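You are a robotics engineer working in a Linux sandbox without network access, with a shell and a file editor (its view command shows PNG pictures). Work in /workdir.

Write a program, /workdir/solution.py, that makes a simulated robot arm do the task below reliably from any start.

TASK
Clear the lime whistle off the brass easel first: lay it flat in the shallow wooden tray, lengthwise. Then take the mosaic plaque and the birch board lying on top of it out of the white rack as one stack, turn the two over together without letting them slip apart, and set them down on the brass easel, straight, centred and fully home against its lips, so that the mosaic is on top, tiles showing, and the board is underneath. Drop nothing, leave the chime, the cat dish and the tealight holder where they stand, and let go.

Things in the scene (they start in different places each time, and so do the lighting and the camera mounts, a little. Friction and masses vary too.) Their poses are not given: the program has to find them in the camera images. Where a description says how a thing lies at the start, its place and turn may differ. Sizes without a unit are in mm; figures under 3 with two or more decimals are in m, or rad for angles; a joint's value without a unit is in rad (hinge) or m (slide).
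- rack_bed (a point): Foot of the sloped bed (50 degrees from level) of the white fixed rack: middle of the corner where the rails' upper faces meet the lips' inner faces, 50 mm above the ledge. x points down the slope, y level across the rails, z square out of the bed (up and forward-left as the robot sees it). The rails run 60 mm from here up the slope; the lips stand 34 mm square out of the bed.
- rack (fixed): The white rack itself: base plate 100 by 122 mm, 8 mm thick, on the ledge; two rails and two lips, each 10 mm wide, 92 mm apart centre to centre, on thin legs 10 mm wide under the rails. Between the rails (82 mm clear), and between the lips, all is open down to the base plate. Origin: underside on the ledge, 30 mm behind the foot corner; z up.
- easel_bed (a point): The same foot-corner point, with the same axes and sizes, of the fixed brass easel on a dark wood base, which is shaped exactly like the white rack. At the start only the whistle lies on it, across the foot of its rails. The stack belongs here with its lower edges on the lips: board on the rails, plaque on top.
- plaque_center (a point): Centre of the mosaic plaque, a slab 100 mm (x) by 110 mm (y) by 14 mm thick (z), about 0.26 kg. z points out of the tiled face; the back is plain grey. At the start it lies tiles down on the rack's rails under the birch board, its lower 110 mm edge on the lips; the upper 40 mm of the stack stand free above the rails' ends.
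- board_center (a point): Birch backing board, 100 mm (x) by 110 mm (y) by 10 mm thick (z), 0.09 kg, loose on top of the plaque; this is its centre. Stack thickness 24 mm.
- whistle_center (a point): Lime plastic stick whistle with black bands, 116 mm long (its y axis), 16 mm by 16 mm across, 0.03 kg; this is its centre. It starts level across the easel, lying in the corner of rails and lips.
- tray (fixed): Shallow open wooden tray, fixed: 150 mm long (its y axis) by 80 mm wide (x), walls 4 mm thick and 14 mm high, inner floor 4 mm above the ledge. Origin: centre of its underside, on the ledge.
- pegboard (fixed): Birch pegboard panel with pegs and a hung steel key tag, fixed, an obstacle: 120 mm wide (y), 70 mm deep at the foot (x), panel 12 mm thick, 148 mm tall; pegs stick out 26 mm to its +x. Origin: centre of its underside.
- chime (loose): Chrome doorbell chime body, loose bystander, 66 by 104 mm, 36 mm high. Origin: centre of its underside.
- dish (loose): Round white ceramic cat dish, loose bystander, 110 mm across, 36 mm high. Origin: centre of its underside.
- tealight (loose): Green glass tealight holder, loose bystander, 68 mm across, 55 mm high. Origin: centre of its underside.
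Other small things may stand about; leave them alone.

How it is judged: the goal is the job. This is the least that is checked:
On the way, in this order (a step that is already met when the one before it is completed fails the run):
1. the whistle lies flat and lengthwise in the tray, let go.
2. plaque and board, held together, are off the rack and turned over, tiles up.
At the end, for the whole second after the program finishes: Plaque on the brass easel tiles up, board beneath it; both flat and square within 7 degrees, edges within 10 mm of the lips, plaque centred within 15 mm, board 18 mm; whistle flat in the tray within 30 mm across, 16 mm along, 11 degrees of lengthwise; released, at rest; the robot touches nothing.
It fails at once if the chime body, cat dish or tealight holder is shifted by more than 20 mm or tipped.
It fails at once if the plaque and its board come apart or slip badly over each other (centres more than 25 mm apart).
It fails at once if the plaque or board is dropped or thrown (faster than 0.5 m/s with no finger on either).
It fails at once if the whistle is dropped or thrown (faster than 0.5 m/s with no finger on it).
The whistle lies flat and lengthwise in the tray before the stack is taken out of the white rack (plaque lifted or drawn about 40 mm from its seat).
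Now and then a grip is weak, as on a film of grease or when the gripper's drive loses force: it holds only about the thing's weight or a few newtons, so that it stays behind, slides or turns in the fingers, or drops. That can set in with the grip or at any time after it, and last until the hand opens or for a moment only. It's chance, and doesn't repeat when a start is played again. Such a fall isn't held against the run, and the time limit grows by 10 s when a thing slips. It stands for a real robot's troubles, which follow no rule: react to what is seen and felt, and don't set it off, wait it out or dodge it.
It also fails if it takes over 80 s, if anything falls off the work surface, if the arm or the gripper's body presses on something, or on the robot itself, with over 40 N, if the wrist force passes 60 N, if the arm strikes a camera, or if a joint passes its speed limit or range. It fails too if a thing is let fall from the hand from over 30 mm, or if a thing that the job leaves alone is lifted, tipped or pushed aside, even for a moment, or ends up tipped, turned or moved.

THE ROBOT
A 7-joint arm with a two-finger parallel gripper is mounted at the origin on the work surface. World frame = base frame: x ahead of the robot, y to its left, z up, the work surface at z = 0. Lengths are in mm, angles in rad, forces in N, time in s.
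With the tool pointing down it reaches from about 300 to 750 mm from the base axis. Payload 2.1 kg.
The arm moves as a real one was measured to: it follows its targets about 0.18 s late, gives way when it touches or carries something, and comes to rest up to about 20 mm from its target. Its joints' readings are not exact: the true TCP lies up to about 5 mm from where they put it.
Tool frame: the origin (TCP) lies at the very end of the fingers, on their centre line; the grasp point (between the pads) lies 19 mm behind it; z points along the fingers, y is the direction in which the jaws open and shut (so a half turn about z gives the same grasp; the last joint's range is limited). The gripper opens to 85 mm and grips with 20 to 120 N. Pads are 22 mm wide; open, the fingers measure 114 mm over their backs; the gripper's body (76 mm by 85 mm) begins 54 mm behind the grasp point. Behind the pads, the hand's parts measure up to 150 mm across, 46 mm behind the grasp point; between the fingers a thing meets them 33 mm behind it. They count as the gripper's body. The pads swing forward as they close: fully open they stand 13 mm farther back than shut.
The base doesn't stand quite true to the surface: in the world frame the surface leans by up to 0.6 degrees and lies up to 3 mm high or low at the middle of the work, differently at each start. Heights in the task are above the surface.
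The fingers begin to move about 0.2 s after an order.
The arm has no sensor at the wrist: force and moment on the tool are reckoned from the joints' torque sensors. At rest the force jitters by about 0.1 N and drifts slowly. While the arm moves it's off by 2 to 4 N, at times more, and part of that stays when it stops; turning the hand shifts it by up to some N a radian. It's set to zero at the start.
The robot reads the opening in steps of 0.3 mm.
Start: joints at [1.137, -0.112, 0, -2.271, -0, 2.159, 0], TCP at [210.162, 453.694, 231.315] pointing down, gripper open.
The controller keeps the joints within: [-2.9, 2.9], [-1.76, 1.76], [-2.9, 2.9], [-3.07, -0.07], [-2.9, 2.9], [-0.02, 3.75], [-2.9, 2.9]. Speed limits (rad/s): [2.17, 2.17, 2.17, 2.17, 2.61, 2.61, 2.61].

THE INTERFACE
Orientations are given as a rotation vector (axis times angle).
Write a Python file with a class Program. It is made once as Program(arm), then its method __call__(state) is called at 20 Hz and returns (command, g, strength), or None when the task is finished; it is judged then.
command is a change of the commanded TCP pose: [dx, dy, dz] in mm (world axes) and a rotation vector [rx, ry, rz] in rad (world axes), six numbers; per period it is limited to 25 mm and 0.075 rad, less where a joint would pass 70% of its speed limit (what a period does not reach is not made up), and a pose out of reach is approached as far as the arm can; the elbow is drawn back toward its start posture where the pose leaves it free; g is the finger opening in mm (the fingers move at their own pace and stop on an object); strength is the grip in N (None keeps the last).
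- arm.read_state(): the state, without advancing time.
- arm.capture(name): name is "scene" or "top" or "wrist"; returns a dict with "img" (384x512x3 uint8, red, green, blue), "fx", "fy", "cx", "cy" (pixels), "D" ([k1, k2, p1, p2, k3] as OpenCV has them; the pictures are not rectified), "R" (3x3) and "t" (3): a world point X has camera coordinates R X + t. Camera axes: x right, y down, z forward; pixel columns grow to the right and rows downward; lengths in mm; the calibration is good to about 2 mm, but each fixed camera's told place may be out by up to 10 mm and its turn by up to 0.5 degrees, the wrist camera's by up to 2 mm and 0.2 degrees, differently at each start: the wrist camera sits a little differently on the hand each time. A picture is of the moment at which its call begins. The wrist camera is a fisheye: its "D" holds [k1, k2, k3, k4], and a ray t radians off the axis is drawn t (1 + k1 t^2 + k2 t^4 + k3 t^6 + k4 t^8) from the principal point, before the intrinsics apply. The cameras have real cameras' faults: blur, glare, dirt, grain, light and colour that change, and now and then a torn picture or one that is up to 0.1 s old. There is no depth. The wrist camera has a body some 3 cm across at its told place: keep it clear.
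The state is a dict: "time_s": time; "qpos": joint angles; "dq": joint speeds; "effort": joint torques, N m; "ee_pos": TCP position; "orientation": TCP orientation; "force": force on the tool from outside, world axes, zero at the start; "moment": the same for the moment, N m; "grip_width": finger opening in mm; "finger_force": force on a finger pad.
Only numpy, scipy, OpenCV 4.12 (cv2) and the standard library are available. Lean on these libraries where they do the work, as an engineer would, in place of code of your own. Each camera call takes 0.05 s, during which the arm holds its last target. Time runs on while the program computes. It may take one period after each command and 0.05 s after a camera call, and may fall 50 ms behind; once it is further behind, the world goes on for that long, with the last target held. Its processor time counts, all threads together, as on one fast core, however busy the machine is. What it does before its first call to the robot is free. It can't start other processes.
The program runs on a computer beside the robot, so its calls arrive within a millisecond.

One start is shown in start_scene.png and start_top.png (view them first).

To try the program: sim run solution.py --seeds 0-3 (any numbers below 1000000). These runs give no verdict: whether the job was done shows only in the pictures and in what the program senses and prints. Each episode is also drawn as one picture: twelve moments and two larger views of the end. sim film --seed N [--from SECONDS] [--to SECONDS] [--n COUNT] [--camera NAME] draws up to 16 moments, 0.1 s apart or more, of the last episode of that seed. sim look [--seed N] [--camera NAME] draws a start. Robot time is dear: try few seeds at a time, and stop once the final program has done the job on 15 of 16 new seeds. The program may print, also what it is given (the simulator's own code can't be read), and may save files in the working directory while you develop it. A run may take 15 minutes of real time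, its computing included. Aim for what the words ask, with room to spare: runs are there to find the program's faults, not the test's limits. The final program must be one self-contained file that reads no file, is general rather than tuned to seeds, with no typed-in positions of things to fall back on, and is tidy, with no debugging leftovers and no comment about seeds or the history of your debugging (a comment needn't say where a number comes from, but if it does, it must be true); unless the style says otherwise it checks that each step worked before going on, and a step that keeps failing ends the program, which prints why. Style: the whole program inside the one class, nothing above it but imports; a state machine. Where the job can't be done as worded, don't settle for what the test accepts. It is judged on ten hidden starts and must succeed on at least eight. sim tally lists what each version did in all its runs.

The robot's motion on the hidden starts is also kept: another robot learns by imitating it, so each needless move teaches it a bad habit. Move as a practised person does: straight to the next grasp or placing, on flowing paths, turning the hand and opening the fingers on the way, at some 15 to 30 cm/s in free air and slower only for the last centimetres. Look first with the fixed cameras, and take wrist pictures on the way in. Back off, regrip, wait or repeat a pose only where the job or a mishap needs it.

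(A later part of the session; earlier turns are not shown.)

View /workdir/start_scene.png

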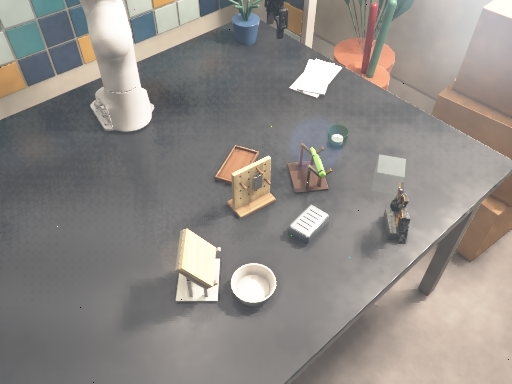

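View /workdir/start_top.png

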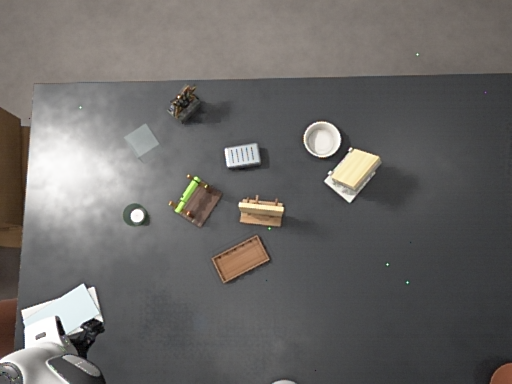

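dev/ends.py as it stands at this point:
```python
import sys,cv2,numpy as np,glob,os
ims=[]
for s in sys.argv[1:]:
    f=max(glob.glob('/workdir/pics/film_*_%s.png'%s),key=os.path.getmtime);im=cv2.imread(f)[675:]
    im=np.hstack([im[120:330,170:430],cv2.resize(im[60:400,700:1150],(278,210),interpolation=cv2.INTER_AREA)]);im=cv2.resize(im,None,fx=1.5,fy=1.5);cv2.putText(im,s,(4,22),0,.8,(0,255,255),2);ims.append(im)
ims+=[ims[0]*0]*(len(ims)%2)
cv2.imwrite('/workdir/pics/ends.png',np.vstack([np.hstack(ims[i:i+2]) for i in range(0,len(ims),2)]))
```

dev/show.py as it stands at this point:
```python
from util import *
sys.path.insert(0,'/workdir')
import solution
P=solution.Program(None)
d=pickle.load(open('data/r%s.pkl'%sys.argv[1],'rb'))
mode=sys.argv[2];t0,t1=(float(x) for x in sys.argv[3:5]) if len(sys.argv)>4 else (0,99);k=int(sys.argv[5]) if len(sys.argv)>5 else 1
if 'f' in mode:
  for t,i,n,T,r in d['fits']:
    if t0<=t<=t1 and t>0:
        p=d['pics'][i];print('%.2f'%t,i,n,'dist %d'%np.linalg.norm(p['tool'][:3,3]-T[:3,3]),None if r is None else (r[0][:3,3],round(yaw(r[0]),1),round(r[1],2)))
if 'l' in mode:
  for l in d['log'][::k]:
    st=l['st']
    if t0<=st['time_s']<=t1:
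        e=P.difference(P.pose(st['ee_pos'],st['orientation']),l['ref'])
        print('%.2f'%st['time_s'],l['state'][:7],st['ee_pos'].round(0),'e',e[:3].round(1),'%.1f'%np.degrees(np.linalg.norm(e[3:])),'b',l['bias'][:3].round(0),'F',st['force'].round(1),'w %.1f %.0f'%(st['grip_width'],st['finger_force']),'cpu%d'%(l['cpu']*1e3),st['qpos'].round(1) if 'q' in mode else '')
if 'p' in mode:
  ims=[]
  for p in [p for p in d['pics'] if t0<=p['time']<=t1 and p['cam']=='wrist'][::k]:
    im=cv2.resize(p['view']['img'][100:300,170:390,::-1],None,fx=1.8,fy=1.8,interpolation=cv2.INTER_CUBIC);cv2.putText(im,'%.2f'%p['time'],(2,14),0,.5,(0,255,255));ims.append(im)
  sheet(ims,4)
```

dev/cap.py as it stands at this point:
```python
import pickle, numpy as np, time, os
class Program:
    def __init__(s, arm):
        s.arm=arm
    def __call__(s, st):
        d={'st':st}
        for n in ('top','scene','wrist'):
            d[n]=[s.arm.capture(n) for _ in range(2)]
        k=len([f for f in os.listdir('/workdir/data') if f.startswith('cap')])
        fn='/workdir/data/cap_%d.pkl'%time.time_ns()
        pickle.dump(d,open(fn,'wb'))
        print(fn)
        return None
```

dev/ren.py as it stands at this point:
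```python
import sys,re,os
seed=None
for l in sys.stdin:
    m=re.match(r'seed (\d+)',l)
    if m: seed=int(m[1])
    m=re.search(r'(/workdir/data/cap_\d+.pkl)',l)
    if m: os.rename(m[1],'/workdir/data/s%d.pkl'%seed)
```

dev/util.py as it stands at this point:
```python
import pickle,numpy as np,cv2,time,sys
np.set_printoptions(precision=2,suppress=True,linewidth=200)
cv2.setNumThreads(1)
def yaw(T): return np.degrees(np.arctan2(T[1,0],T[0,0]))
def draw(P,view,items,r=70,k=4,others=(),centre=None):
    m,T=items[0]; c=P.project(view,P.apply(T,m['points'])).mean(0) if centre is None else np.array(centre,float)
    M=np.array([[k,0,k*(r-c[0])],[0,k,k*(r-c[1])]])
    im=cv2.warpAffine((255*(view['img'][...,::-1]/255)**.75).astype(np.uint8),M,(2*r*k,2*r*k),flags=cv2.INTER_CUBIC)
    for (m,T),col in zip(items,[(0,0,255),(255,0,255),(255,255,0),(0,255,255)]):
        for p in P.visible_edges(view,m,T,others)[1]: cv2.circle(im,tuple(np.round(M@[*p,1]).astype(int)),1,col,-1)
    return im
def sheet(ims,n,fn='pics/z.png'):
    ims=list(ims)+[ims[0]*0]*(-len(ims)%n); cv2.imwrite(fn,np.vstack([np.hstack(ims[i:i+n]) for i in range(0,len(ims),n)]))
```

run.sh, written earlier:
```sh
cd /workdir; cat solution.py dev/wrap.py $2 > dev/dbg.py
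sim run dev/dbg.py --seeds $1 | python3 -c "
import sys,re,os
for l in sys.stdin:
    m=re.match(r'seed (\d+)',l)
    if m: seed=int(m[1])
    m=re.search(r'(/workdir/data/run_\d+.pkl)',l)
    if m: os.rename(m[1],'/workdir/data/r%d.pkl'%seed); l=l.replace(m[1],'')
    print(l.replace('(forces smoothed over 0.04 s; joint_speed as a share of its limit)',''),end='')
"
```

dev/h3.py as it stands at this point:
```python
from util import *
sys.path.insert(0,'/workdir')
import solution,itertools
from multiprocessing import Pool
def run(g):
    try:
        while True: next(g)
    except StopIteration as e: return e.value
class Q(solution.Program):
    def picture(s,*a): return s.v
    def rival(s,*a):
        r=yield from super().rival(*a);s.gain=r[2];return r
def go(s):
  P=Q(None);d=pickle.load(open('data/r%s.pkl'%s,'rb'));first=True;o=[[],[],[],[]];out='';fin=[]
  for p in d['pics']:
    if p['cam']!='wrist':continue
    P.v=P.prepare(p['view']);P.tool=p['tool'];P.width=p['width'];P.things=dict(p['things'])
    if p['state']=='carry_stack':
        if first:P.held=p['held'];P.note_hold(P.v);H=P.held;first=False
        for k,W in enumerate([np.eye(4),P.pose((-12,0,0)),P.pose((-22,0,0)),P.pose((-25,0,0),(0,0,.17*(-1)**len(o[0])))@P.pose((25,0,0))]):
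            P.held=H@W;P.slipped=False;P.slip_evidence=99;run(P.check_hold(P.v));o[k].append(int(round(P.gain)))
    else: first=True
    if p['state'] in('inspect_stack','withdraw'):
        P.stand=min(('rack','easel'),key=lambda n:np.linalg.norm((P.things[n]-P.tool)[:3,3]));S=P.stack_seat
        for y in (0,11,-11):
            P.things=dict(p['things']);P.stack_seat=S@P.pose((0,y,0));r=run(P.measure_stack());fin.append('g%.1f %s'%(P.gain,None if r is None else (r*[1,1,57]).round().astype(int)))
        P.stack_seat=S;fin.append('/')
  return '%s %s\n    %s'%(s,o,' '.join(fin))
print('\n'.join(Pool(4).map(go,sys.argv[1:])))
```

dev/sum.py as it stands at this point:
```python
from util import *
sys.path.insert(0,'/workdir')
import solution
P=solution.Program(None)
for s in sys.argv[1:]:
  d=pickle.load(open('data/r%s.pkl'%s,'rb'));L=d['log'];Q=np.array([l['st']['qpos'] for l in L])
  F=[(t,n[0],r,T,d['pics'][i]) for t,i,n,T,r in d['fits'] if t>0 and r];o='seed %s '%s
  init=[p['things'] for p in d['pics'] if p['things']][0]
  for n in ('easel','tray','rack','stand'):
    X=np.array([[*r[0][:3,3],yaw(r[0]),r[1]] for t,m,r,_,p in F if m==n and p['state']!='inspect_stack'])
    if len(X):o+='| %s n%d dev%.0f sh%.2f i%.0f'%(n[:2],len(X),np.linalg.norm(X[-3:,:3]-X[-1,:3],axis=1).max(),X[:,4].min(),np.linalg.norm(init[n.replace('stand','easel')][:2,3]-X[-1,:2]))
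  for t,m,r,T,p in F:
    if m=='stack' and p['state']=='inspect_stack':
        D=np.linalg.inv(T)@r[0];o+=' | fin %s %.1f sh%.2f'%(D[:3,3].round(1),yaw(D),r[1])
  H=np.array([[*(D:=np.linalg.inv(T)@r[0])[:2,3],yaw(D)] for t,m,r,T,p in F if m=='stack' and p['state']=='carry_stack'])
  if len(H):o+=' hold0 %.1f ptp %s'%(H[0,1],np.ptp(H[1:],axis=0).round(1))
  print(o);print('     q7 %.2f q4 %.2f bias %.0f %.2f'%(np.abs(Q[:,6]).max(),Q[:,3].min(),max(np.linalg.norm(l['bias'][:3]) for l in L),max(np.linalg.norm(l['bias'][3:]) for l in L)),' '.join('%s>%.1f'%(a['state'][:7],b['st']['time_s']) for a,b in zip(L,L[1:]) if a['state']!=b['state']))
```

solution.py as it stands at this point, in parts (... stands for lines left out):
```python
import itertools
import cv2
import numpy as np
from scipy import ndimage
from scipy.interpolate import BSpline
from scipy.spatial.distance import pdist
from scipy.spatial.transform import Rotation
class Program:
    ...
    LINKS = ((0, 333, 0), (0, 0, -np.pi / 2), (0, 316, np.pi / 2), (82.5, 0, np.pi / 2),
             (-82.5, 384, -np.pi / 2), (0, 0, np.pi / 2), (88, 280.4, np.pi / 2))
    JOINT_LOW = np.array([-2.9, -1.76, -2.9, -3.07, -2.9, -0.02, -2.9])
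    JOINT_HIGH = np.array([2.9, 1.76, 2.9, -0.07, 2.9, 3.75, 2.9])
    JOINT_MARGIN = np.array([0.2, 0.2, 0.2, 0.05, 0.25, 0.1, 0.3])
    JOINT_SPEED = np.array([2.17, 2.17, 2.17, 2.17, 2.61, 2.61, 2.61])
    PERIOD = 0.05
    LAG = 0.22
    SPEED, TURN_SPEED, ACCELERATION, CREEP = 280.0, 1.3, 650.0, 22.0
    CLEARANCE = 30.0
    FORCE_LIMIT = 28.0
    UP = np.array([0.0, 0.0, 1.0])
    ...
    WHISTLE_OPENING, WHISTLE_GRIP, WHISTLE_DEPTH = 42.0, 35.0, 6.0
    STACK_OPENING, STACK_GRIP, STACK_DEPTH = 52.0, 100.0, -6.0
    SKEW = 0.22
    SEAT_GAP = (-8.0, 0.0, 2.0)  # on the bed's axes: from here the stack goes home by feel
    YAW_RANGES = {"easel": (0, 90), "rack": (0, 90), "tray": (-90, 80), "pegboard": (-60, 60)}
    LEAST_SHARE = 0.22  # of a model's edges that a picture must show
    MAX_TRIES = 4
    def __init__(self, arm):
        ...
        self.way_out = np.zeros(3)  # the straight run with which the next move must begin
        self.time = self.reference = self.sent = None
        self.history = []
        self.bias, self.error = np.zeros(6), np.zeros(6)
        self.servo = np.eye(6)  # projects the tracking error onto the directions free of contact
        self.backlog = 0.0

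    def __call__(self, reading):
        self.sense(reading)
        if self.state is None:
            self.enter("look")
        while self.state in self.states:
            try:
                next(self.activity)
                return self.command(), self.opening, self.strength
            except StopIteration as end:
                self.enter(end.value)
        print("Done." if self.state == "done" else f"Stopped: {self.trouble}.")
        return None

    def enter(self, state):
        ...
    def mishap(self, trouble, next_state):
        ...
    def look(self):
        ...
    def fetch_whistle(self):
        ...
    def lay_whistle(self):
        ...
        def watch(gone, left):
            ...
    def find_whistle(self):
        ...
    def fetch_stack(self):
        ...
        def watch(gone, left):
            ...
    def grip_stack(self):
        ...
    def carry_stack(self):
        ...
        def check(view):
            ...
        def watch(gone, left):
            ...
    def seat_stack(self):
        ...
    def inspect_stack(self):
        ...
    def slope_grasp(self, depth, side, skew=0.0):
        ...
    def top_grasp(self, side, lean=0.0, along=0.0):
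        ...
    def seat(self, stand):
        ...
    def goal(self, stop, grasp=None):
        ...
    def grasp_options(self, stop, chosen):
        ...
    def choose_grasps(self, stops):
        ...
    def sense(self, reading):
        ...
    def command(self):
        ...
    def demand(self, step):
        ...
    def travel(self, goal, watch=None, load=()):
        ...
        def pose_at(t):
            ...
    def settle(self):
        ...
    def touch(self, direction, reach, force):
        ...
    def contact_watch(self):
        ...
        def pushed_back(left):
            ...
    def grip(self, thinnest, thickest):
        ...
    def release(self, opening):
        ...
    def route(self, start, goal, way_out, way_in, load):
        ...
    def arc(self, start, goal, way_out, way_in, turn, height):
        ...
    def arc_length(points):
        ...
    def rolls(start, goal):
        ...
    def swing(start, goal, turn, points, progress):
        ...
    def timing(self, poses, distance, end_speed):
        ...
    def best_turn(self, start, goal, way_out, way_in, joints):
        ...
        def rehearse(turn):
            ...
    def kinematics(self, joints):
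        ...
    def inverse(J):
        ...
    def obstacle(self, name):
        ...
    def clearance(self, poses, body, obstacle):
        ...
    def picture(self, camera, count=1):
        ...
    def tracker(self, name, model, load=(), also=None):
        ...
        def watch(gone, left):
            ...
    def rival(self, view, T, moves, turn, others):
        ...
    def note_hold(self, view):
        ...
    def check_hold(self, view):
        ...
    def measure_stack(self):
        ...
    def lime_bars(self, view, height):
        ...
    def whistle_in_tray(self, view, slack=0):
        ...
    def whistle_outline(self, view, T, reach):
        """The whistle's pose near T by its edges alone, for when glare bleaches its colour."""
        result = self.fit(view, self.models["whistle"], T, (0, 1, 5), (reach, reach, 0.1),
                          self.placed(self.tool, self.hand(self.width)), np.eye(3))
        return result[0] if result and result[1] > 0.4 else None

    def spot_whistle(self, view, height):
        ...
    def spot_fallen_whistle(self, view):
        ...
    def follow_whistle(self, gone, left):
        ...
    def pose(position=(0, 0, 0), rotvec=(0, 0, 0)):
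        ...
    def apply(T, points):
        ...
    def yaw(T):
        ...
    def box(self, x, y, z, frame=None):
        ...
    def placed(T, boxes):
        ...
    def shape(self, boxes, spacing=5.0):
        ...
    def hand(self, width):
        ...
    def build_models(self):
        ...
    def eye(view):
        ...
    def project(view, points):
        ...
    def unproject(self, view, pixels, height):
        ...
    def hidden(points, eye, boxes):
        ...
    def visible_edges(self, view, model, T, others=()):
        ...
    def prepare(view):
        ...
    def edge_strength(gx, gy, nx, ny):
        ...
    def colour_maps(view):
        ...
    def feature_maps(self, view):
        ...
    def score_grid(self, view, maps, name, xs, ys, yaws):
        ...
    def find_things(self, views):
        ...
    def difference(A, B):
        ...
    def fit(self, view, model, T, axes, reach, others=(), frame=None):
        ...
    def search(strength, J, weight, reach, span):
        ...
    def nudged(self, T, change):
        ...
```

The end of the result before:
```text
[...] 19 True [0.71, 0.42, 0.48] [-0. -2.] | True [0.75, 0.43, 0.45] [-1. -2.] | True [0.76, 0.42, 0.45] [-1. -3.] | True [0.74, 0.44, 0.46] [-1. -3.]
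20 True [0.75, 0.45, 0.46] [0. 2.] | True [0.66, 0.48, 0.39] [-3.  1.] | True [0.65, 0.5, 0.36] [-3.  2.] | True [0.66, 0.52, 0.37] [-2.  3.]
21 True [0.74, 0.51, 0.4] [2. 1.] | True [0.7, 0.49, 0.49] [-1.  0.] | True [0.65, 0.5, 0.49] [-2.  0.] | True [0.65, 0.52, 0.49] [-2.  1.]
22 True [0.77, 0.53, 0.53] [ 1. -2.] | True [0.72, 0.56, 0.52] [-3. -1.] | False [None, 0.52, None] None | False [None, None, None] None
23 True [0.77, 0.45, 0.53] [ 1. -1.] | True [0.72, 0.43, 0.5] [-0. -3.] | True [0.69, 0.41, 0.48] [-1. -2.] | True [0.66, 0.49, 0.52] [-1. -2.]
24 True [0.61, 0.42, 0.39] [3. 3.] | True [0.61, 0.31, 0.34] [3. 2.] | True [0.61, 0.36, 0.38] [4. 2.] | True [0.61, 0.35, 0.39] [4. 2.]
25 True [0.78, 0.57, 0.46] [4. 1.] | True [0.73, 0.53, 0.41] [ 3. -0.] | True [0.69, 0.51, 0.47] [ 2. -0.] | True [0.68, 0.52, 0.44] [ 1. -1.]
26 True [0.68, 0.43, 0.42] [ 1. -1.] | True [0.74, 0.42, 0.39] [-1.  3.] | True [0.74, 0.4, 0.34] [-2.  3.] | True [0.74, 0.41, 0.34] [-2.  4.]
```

```bash
cd /workdir; sed -i 's/result\[1\] > 0.4 else None/result[1] > 0.47 else None/' solution.py
python3 - <<'E'
s=open('dev/wrap.py').read()
s=s.replace("    def __call__","""    def rival(s,*a):
        r=yield from super().rival(*a); s.notes.append('g%.1f'%r[2]); return r
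    def measure_stack(s):
        r=yield from super().measure_stack(); s.notes.append('fin%s'%(None if r is None else (r*[1,1,57.3]).round(1))); return r
    def touch(s,*a):
        p=s.tool[:3,3]; r=yield from super().touch(*a); s.notes.append('touch %s %.1f'%(r,(s.tool[:3,3]-p)@a[0])); return r
    def __call__""").replace("s.fits=[]","s.fits=[]; s.notes=[]").replace("print(fn)","print(fn,*s.notes)")
open('dev/wrap.py','w').write(s)
s=open('dev/sum.py').read()
a=s.index("  for t,m,r,T,p in F:\n");b=s.index("  print(o)")
s=s[:a]+s[b:];s=s.replace("n[0],r,T","(n or ['x'])[0],r,T")
open('dev/sum.py','w').write(s)
E
bash dev/run.sh 24,27-33 | grep -v -e drawn -e printed:; python3 dev/sum.py 24 27 28 29 30 31 32 33; python3 dev/ends.py 24 27 28 29 30 31 32 33
```

View /workdir/pics/ends.png

```text
seed 24: ran (22.23 s, 1.23 s of it while the program computed)
  peaks : {'wrist_N': 13.1, 'joint_speed': 0.69}
    Done.
     touch True 15.6 g3.1 g5.0 g0.6 g4.8 g3.2 g2.6 g0.8 g2.2 g3.4 g2.3 touch True 7.0 g2.5 fin[ 0.6  4.7 -0. ]
seed 27: ran (38.95 s, 0.95 s of it while the program computed)
  peaks : {'wrist_N': 23.89, 'joint_speed': 0.68}
    14.3 s: the grip on the stack is weak; going on with seat_stack.
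    21.7 s: the grip on the stack is weak; going on with seat_stack.
    Done.
     touch True 16.9 g0.8 g8.2 touch True 26.6 g0.5 fin[ 0.3 -1.4 -0. ] g0.4 fin[ 0.3 -1.4 -0. ] g0.3 fin[ 0.3 -1.4  0. ] g1.0 g7.7 touch False 29.5 g2.8 fin[ 1.  -5.7 -0. ] g2.5 fin[ 0.5 -5.7 -0.1] g1.7 fin[ 0.4 -1.5 -0.3] g0.7 g3.6 g2.7 g1.4 g7.0 g2.9 g2.6 g4.7 g5.9 g6.0 g8.0 g5.2 touch False 27.0 g1.5 fin[ 0.6 -0.3  0. ]
seed 28: stopped at 37.70 s: the arm or the gripper's body pressed on something with over 40 N (37.7 s, 1.26 s of it while the program computed)
  peaks : {'wrist_N': 15.03, 'joint_speed': 0.7}
    15.8 s: the grip on the stack is weak; going on with seat_stack.
    24.5 s: the grip on the stack is weak; going on with seat_stack.
seed 29: ran (23.99 s, 1.14 s of it while the program computed)
  peaks : {'wrist_N': 12.98, 'joint_speed': 0.62}
    16.9 s: the grip on the stack is weak; going on with seat_stack.
    Stopped: the stack is not to be seen on the rack.
     touch True 3.8 g0.0 g5.8 touch False 28.9 g3.8 finNone g3.5 finNone g2.7 finNone
seed 30: ran (39.19 s, 1.29 s of it while the program computed)
  peaks : {'wrist_N': 9.89, 'joint_speed': 0.66}
    16.5 s: the grip on the stack is weak; going on with seat_stack.
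    24.2 s: the grip on the stack is weak; going on with seat_stack.
    Done.
     touch True 16.8 g1.4 g7.5 touch True 25.2 g2.3 fin[-0.3 -0.8  0.2] g1.4 fin[-0.2 -0.8  0.1] g2.4 fin[-0.2 -0.6  0.1] g0.3 g6.6 touch True 21.0 g4.1 fin[ -1.1 -15.6 -11.6] g2.0 fin[-0.7 -2.   0.5] g2.2 fin[-0.3 -1.2  0.2] g1.0 g13.8 g5.9 g0.2 g3.3 g4.8 g7.3 g6.0 touch True 5.1 g1.7 fin[-0.3  0.8 -0.3]
seed 31: ran (29.56 s, 0.81 s of it while the program computed)
  peaks : {'wrist_N': 10.53, 'joint_speed': 0.69}
    14.5 s: the grip on the stack is weak; going on with seat_stack.
    22.3 s: the grip on the stack is weak; going on with seat_stack.
    Stopped: the stack is not to be seen on the rack.
     touch True 21.8 g1.1 g4.9 g8.7 touch True 18.1 g3.2 fin[-0.3  9.3  0.1] g4.1 fin[ 0.2 16.6  0. ] g4.4 fin[  3.   19.8 -11.7] g2.0 g6.2 touch False 4.9 g8.3 finNone g8.0 finNone g9.2 finNone
seed 32: stopped at 4.15 s: the arm or the gripper's body pressed on something with over 40 N (gripper body on pegboard_c1) (4.15 s, 0.97 s of it while the program computed)
  peaks : {'wrist_N': 59.86, 'joint_speed': 0.48}
seed 33: ran (37.03 s, 1.73 s of it while the program computed)
  peaks : {'wrist_N': 11.16, 'joint_speed': 0.75}
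    15.0 s: the grip on the stack is weak; going on with seat_stack.
    22.7 s: the grip on the stack is weak; going on with seat_stack.
    Done.
     touch True 20.4 g0.0 g11.5 touch False 25.6 g0.0 fin[ 0.2 -0.7  0.7] g0.0 fin[ 0.3 -0.8  0.6] g0.8 fin[ 0.3 -0.8  0.7] g0.2 g9.9 touch True 24.3 g2.4 fin[ 0.2 -0.2  0.4] g0.0 fin[ 0.2 -0.3  0.4] g0.0 fin[ 0.2 -0.1  0.3] g0.5 g6.5 g1.7 g2.4 g1.9 g3.7 g2.3 touch True 0.8 g1.8 fin[0.2 0.  0. ]
8 run
seed 24 | ea n6 dev1 sh0.57 i5| tr n7 dev3 sh0.64 i13| ra n6 dev3 sh0.46 i8| st n6 dev3 sh0.57 i8
     q7 2.46 q4 -2.78 bias 16 0.07 look>1.6 fetch_w>5.7 lay_whi>10.0 fetch_s>13.6 grip_st>14.4 carry_s>18.9 seat_st>19.2 inspect>20.9
seed 27 | ea n6 dev1 sh0.59 i7| tr n7 dev3 sh0.71 i10| ra n6 dev2 sh0.49 i7| st n11 dev3 sh0.53 i10
     q7 2.76 q4 -2.78 bias 17 0.07 look>1.2 fetch_w>5.2 lay_whi>10.3 fetch_s>13.0 grip_st>13.7 carry_s>15.4 seat_st>16.9 inspect>19.1 fetch_s>20.2 grip_st>21.1 carry_s>22.8 seat_st>24.7 inspect>26.6 fetch_s>27.7 grip_st>28.6 carry_s>33.5 seat_st>35.4 inspect>37.6
Traceback (most recent call last):
  File "/workdir/dev/sum.py", line 6, in <module>
    d=pickle.load(open('data/r%s.pkl'%s,'rb'));L=d['log'];Q=np.array([l['st']['qpos'] for l in L])
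                  ~~~~^^^^^^^^^^^^^^^^^^^^^^^
FileNotFoundError: [Errno 2] No such file or directory: 'data/r28.pkl'
```

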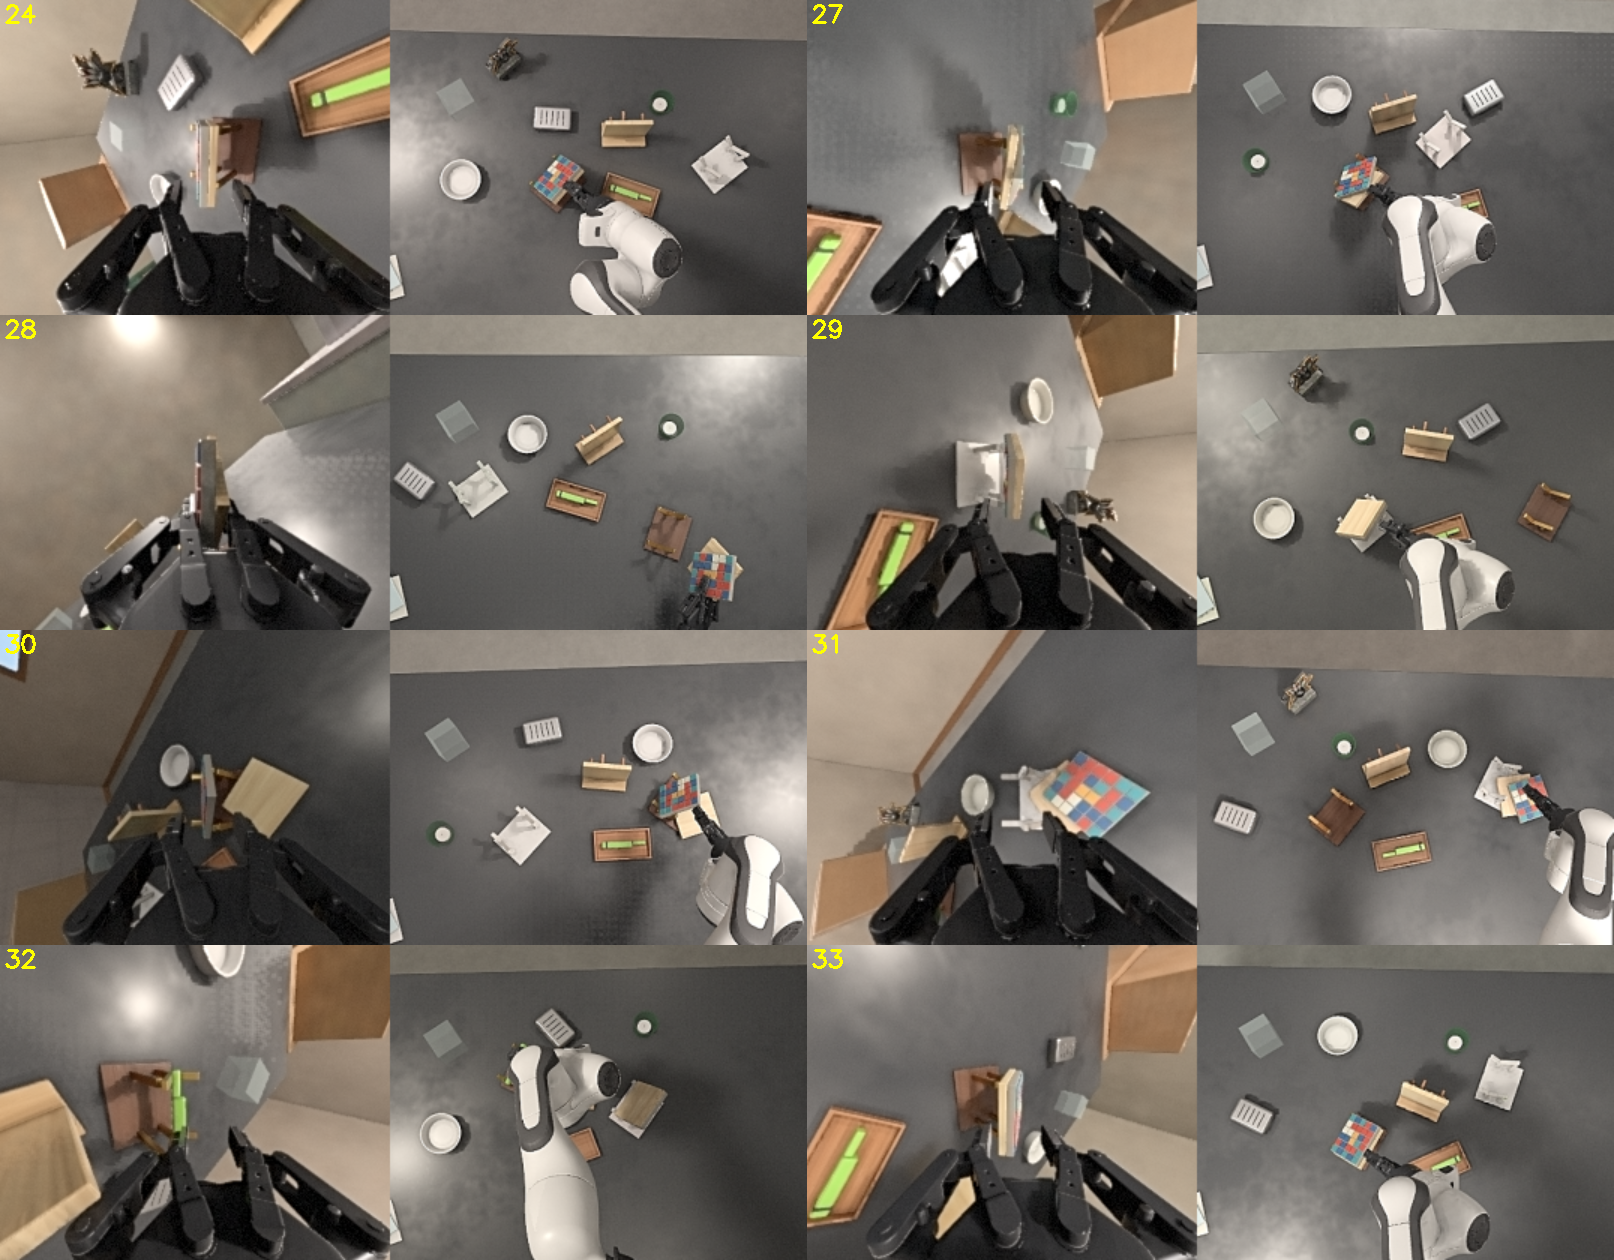

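```bash
cd /workdir; sim film --seed 32 --from 2.6 --to 4.15 --n 6 --camera scene; python3 dev/show.py 31 l 8.3 10.6 2 | cut -c1-110;  python3 dev/show.py 31 f 6 10;  python3 dev/show.py 29 l 9.5 11.5 2| cut -c1-110; python3 dev/show.py 29 f 7 11; python3 dev/show.py 29 p 20 30; sim run dev/cap.py --seeds 32 | python3 dev/ren.py
```

View /workdir/pics/z.png

```text
picture: /workdir/pics/part_0_32.png
8.36 lay_whi [445. -11.  16.] e [-0.4 -0.2  7.5] 0.2 b [12. -4.  0.] F [-1.7 -3.2  0.4] w 15.0 38 cpu1 
8.46 lay_whi [445. -11.  14.] e [-0.1 -0.1  7.8] 0.1 b [12. -4.  0.] F [-1.7 -3.9  0.6] w 15.0 38 cpu1 
8.56 lay_whi [446. -11.  12.] e [0.1 0.  8. ] 0.1 b [12. -4.  0.] F [-2.2 -3.9  1.2] w 15.0 38 cpu1 
8.66 lay_whi [446. -11.  10.] e [0.1 0.1 8. ] 0.0 b [12. -4.  0.] F [-2.4 -4.3  0.9] w 15.0 38 cpu1 
8.76 lay_whi [446. -11.   8.] e [0.1 0.2 6.3] 0.0 b [12. -4.  0.] F [-2.7 -4.2  0.3] w 15.0 38 cpu0 
8.86 lay_whi [445. -11.   6.] e [-0.   0.2  4.2] 0.0 b [12. -4.  0.] F [-2.6 -4.1  0.4] w 15.0 38 cpu0 
8.96 lay_whi [446. -11.   5.] e [0.1 0.2 2.1] 0.1 b [12. -4.  0.] F [-8.6 -3.9  9.3] w 15.0 45 cpu0 
9.06 lay_whi [446. -11.   5.] e [0.1 0.2 2. ] 0.1 b [12. -4.  0.] F [-8.5 -4.3  9.1] w 15.0 45 cpu1 
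9.16 lay_whi [446. -11.   5.] e [0.1 0.2 2. ] 0.2 b [12. -4.  0.] F [-3.1 -4.4  0.6] w 20.9 0 cpu0 
9.26 fetch_s [446. -11.   5.] e [ 0.6  0.4 -2.1] 0.2 b [12. -4. -0.] F [-2.9 -4.1  0.4] w 28.9 0 cpu1 
9.36 fetch_s [447. -10.   5.] e [  1.1   0.6 -10.1] 0.3 b [12. -4. -1.] F [-2.9 -4.2  0.1] w 28.9 0 cpu1 
9.46 fetch_s [447. -10.   6.] e [  1.6   1.  -24.9] 0.3 b [11. -5. -1.] F [-3.5 -4.3 -0.3] w 28.9 0 cpu1 
9.56 fetch_s [449. -10.   7.] e [  2.5   3.1 -44.9] 0.5 b [10. -5. -1.] F [-3.3 -4.  -1.9] w 28.9 0 cpu1 
9.66 fetch_s [451. -10.  14.] e [ -0.3  11.1 -63.9] 2.4 b [ 9. -5.  1.] F [-3.6 -4.1 -4.6] w 28.9 0 cpu1 
9.76 fetch_s [453. -10.  30.] e [ -6.   23.3 -71.5] 8.4 b [ 7. -6.  4.] F [-3.4 -2.1 -5.2] w 28.9 0 cpu21 
9.91 fetch_s [460. -19.  70.] e [ -6.6  27.6 -49.8] 13.5 b [ 3. -6.  8.] F [-0.3 -3.8 -4.3] w 34.8 0 cpu2 
10.01 fetch_s [464. -31.  96.] e [ -9.5  27.5 -37.1] 17.3 b [ 1. -6.  8.] F [-2.2 -3.6 -2.3] w 49.6 0 cpu1 
10.11 fetch_s [466. -45. 119.] e [-14.2  26.  -26.7] 18.6 b [-1. -5.  6.] F [-3.8 -3.3 -1.5] w 52.0 0 cpu1 
10.21 fetch_s [468. -58. 135.] e [-19.4  26.7 -21.4] 19.2 b [-1. -3.  4.] F [-4.6 -3.4 -1.7] w 52.0 0 cpu1 
10.31 fetch_s [472. -69. 145.] e [-23.4  30.2 -20.4] 19.4 b [ 1. -2.  2.] F [-5.6 -2.9 -1.5] w 52.0 0 cpu1 
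10.41 fetch_s [477. -80. 154.] e [-25.8  35.1 -19.2] 19.2 b [ 3. -1.  1.] F [-4.8 -2.9 -3.6] w 52.0 0 cpu1 
10.51 fetch_s [484. -91. 163.] e [-26.7  40.  -15.6] 19.0 b [ 5. -1.  1.] F [-5.3 -3.7 -1.7] w 52.0 0 cpu1 
6.36 8 ['tray'] dist 202 (array([443.41,  -6.65,   3.21]), np.float64(12.5), np.float64(0.69))
6.61 9 ['tray'] dist 169 (array([444.43,  -8.15,   4.82]), np.float64(12.9), np.float64(0.71))
6.86 10 ['tray'] dist 136 (array([444.97,  -9.71,   4.68]), np.float64(12.8), np.float64(0.72))
7.11 11 ['tray'] dist 97 (array([445.46, -11.03,   4.65]), np.float64(12.2), np.float64(0.69))
7.36 12 ['tray'] dist 52 (array([445.49, -10.87,   3.07]), np.float64(12.1), np.float64(0.65))
9.64 lay_whi [ 440. -102.   94.] e [ 10.6 -27.9  28.7] 12.3 b [-3. -5.  6.] F [-0.9 -0.4  0.6] w 15.0 37 cpu1 
9.74 lay_whi [435. -91.  88.] e [  8.  -19.6  35.5] 7.6 b [-3. -5.  6.] F [-1.5  2.2  1.6] w 15.0 37 cpu1 
9.89 lay_whi [427. -77.  74.] e [ 0.7 -7.  36.1] 2.3 b [-1. -4.  3.] F [-2.3  3.1  1. ] w 15.0 37 cpu1 
9.99 lay_whi [423. -72.  63.] e [-3.5 -1.7 32.6] 1.0 b [-0. -4.  1.] F [-2.8  2.4  2.1] w 15.0 37 cpu1 
10.14 lay_whi [421. -70.  44.] e [-5.3  1.8 22.3] 1.0 b [ 2. -4. -2.] F [-2.5  3.3  1.8] w 15.0 37 cpu1 
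10.24 lay_whi [419. -70.  32.] e [-7.5  2.7 14.4] 1.1 b [ 4. -4. -3.] F [-3.3  3.3  2.2] w 15.0 37 cpu1 
10.34 lay_whi [419. -72.  23.] e [-7.7  1.5  8.8] 1.2 b [ 6. -4. -2.] F [-2.9  2.5  2.9] w 15.0 37 cpu2 
10.44 lay_whi [421. -73.  17.] e [-5.8  0.   5.6] 1.1 b [ 8. -4. -1.] F [-3.2  1.7  3.3] w 15.0 37 cpu1 
10.54 lay_whi [424. -74.  14.] e [-2.9 -0.7  4.7] 0.9 b [ 9. -4. -1.] F [-2.8  1.5  2.8] w 15.0 37 cpu1 
10.64 lay_whi [426. -74.  12.] e [-0.3 -0.6  4.5] 0.7 b [10. -3. -0.] F [-3.2  1.3  2.5] w 15.0 37 cpu1 
10.74 lay_whi [428. -73.  11.] e [1.1 0.1 5.4] 0.4 b [ 9. -3. -0.] F [-3.4  1.4  3. ] w 15.0 37 cpu1 
10.84 lay_whi [428. -73.  10.] e [1.3 0.7 6.2] 0.3 b [ 9. -3. -0.] F [-2.9  1.6  2.8] w 15.0 37 cpu1 
10.94 lay_whi [428. -73.   8.] e [1.1 0.7 6.8] 0.2 b [ 9. -4. -0.] F [-2.6  1.7  2.4] w 15.0 37 cpu1 
11.04 lay_whi [428. -73.   8.] e [1.2 0.7 2. ] 0.2 b [ 9. -4. -0.] F [-8.5  2.6 14.8] w 15.0 45 cpu1 
11.14 lay_whi [428. -73.   8.] e [1.2 0.7 2. ] 0.2 b [ 9. -4. -0.] F [-8.   2.8 12.9] w 15.0 43 cpu1 
11.24 lay_whi [428. -73.   8.] e [1.5 0.6 1.9] 0.2 b [ 9. -4. -0.] F [-2.2  1.3  2.7] w 20.9 0 cpu1 
11.34 fetch_s [428. -74.   8.] e [ 1.2 -0.2 -1.5] 0.2 b [ 8. -4. -1.] F [-2.1  1.4  2.3] w 28.9 0 cpu1 
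11.44 fetch_s [428. -74.   8.] e [  1.   -0.9 -10.6] 0.3 b [ 8. -3. -1.] F [-1.8  1.8  2. ] w 28.9 0 cpu1 
8.54 7 ['tray'] dist 186 (array([430.98, -70.65,  -7.85]), np.float64(17.6), np.float64(0.36))
8.79 8 ['tray'] dist 172 (array([429.85, -68.95,  -9.23]), np.float64(16.7), np.float64(0.4))
9.04 9 ['tray'] dist 148 (array([429.13, -70.21,  -8.32]), np.float64(16.7), np.float64(0.36))
9.29 10 ['tray'] dist 130 (array([426.23, -67.06,  -7.27]), np.float64(16.5), np.float64(0.46))
9.54 11 ['tray'] dist 116 (array([426.13, -69.87,  -7.36]), np.float64(16.8), np.float64(0.48))
9.79 12 ['tray'] dist 93 (array([426.69, -73.36,  -6.12]), np.float64(17.2), np.float64(0.5))
10.04 13 ['tray'] dist 64 (array([427.46, -74.5 ,  -6.11]), np.float64(16.8), np.float64(0.47))
```

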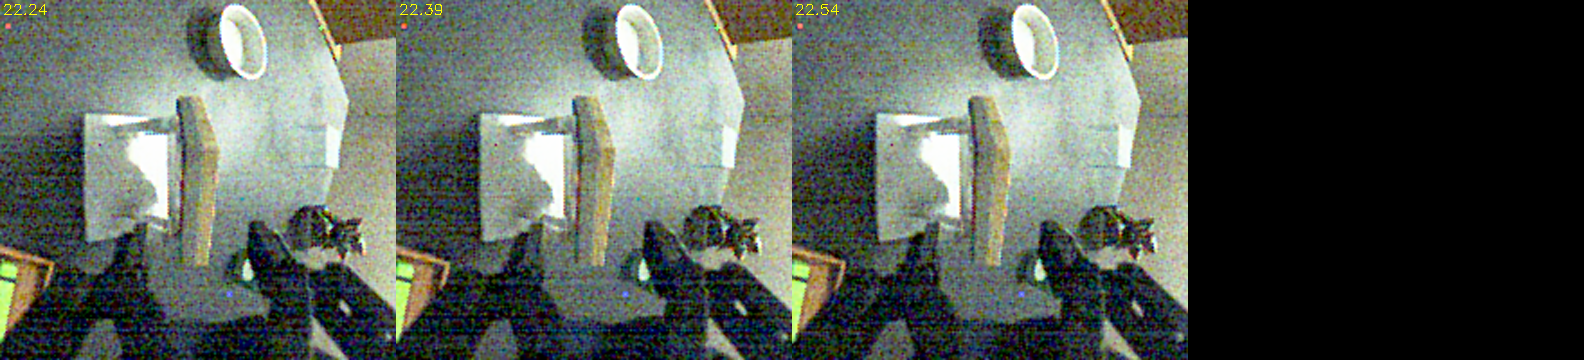

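View /workdir/pics/part_0_32.png

```bash
cd /workdir; cat > dev/a.py <<'E'
from util import *
sys.path.insert(0,'/workdir')
import solution
P=solution.Program(None)
d=pickle.load(open('data/s32.pkl','rb'))
V=[P.prepare(dict(d[n][0],img=np.mean([c['img'] for c in d[n]],0))) for n in ('top','scene')]
F=P.find_things(V)
for n,(T,sc) in F.items():print(n,T[:3,3],yaw(T),sc)
P.things={n:T for n,(T,_) in F.items()};P.sense(d['st']);P.choose_grasps(("whistle", "tray", "stack", "seat"))
g,w=P.goal('whistle');poses,dist,t=P.route(P.reference,g,np.zeros(3),w,())
for i in range(50,100,3):print(round(dist[-1]-dist[i]),poses[i][:3,3],[round(P.clearance(poses[i][None],P.shape([b],15.),P.obstacle('pegboard'))) for b in P.hand_shape['boxes']])
sheet([draw(P,v,[(P.sketches[n],T) for n,(T,_) in F.items()],r=110,k=4) for v in V],2)
L=pickle.load(open('data/layouts.pkl','rb'))[:20];pickle.dump(L+[F],open('data/layouts.pkl','wb'))
E
python3 dev/a.py
```

View /workdir/pics/z.png

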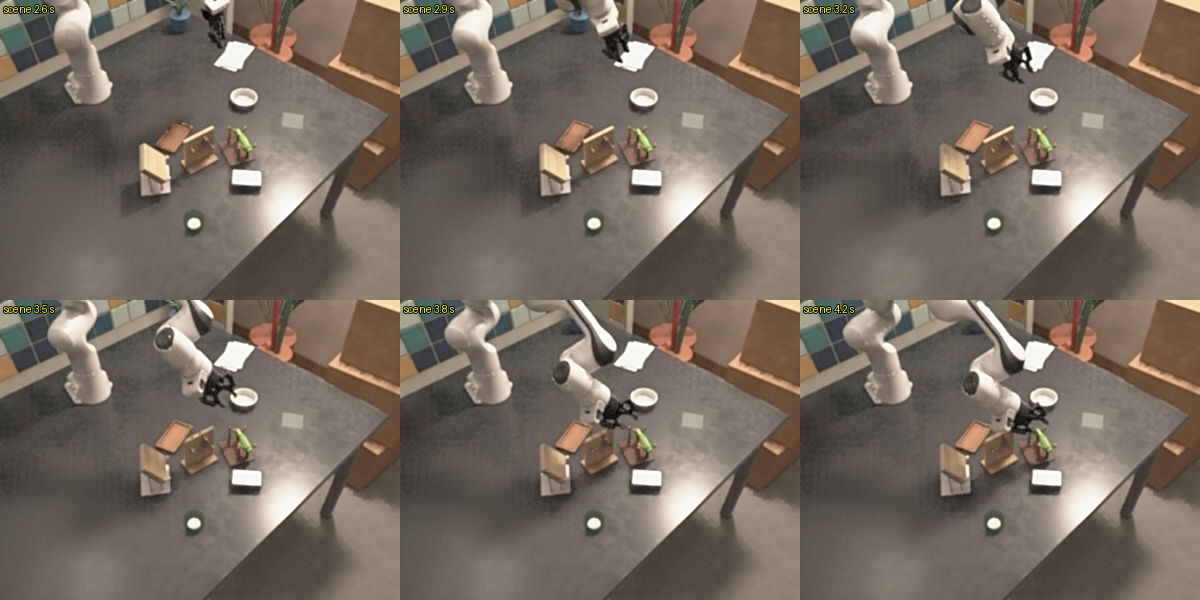

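```text
easel [663.83 193.74   0.  ] 64.01242435951902 0.6445419192314148
rack [ 551.7  -107.27    0.  ] 52.35752452100575 0.5715306401252747
tray [446.63  83.22   0.  ] 19.428972316588485 0.8225219249725342
pegboard [603.58  68.22   0.  ] -9.60833549106222 0.7598880529403687
337 [505.03 300.35 276.37] [232, 200, 198, 262, 287, 303]
316 [520.96 288.13 271.75] [215, 183, 180, 243, 271, 288]
295 [536.47 275.88 265.94] [197, 165, 162, 225, 255, 273]
275 [551.5  263.73 258.81] [180, 148, 144, 207, 238, 257]
254 [565.92 251.77 250.26] [162, 130, 125, 189, 221, 241]
234 [579.63 240.12 240.22] [143, 111, 107, 172, 203, 224]
213 [592.49 228.96 228.64] [125, 93, 88, 154, 184, 206]
192 [604.41 218.47 215.52] [106, 74, 71, 137, 165, 186]
172 [615.3  208.87 200.9 ] [87, 55, 54, 121, 146, 166]
151 [625.15 200.45 184.9 ] [69, 36, 38, 105, 127, 146]
130 [634.08 193.56 167.67] [50, 17, 23, 90, 107, 125]
110 [642.38 188.74 149.46] [30, 0, 9, 75, 86, 105]
89 [650.52 187.17 130.63] [11, 0, 0, 63, 66, 85]
69 [658.24 190.53 111.9 ] [0, 0, 0, 57, 47, 66]
48 [665.12 198.64  94.29] [0, 0, 8, 60, 29, 48]
27 [671.29 209.39  77.84] [0, 0, 20, 71, 19, 32]
7 [677.16 221.1   61.94] [0, 0, 33, 85, 17, 16]
```

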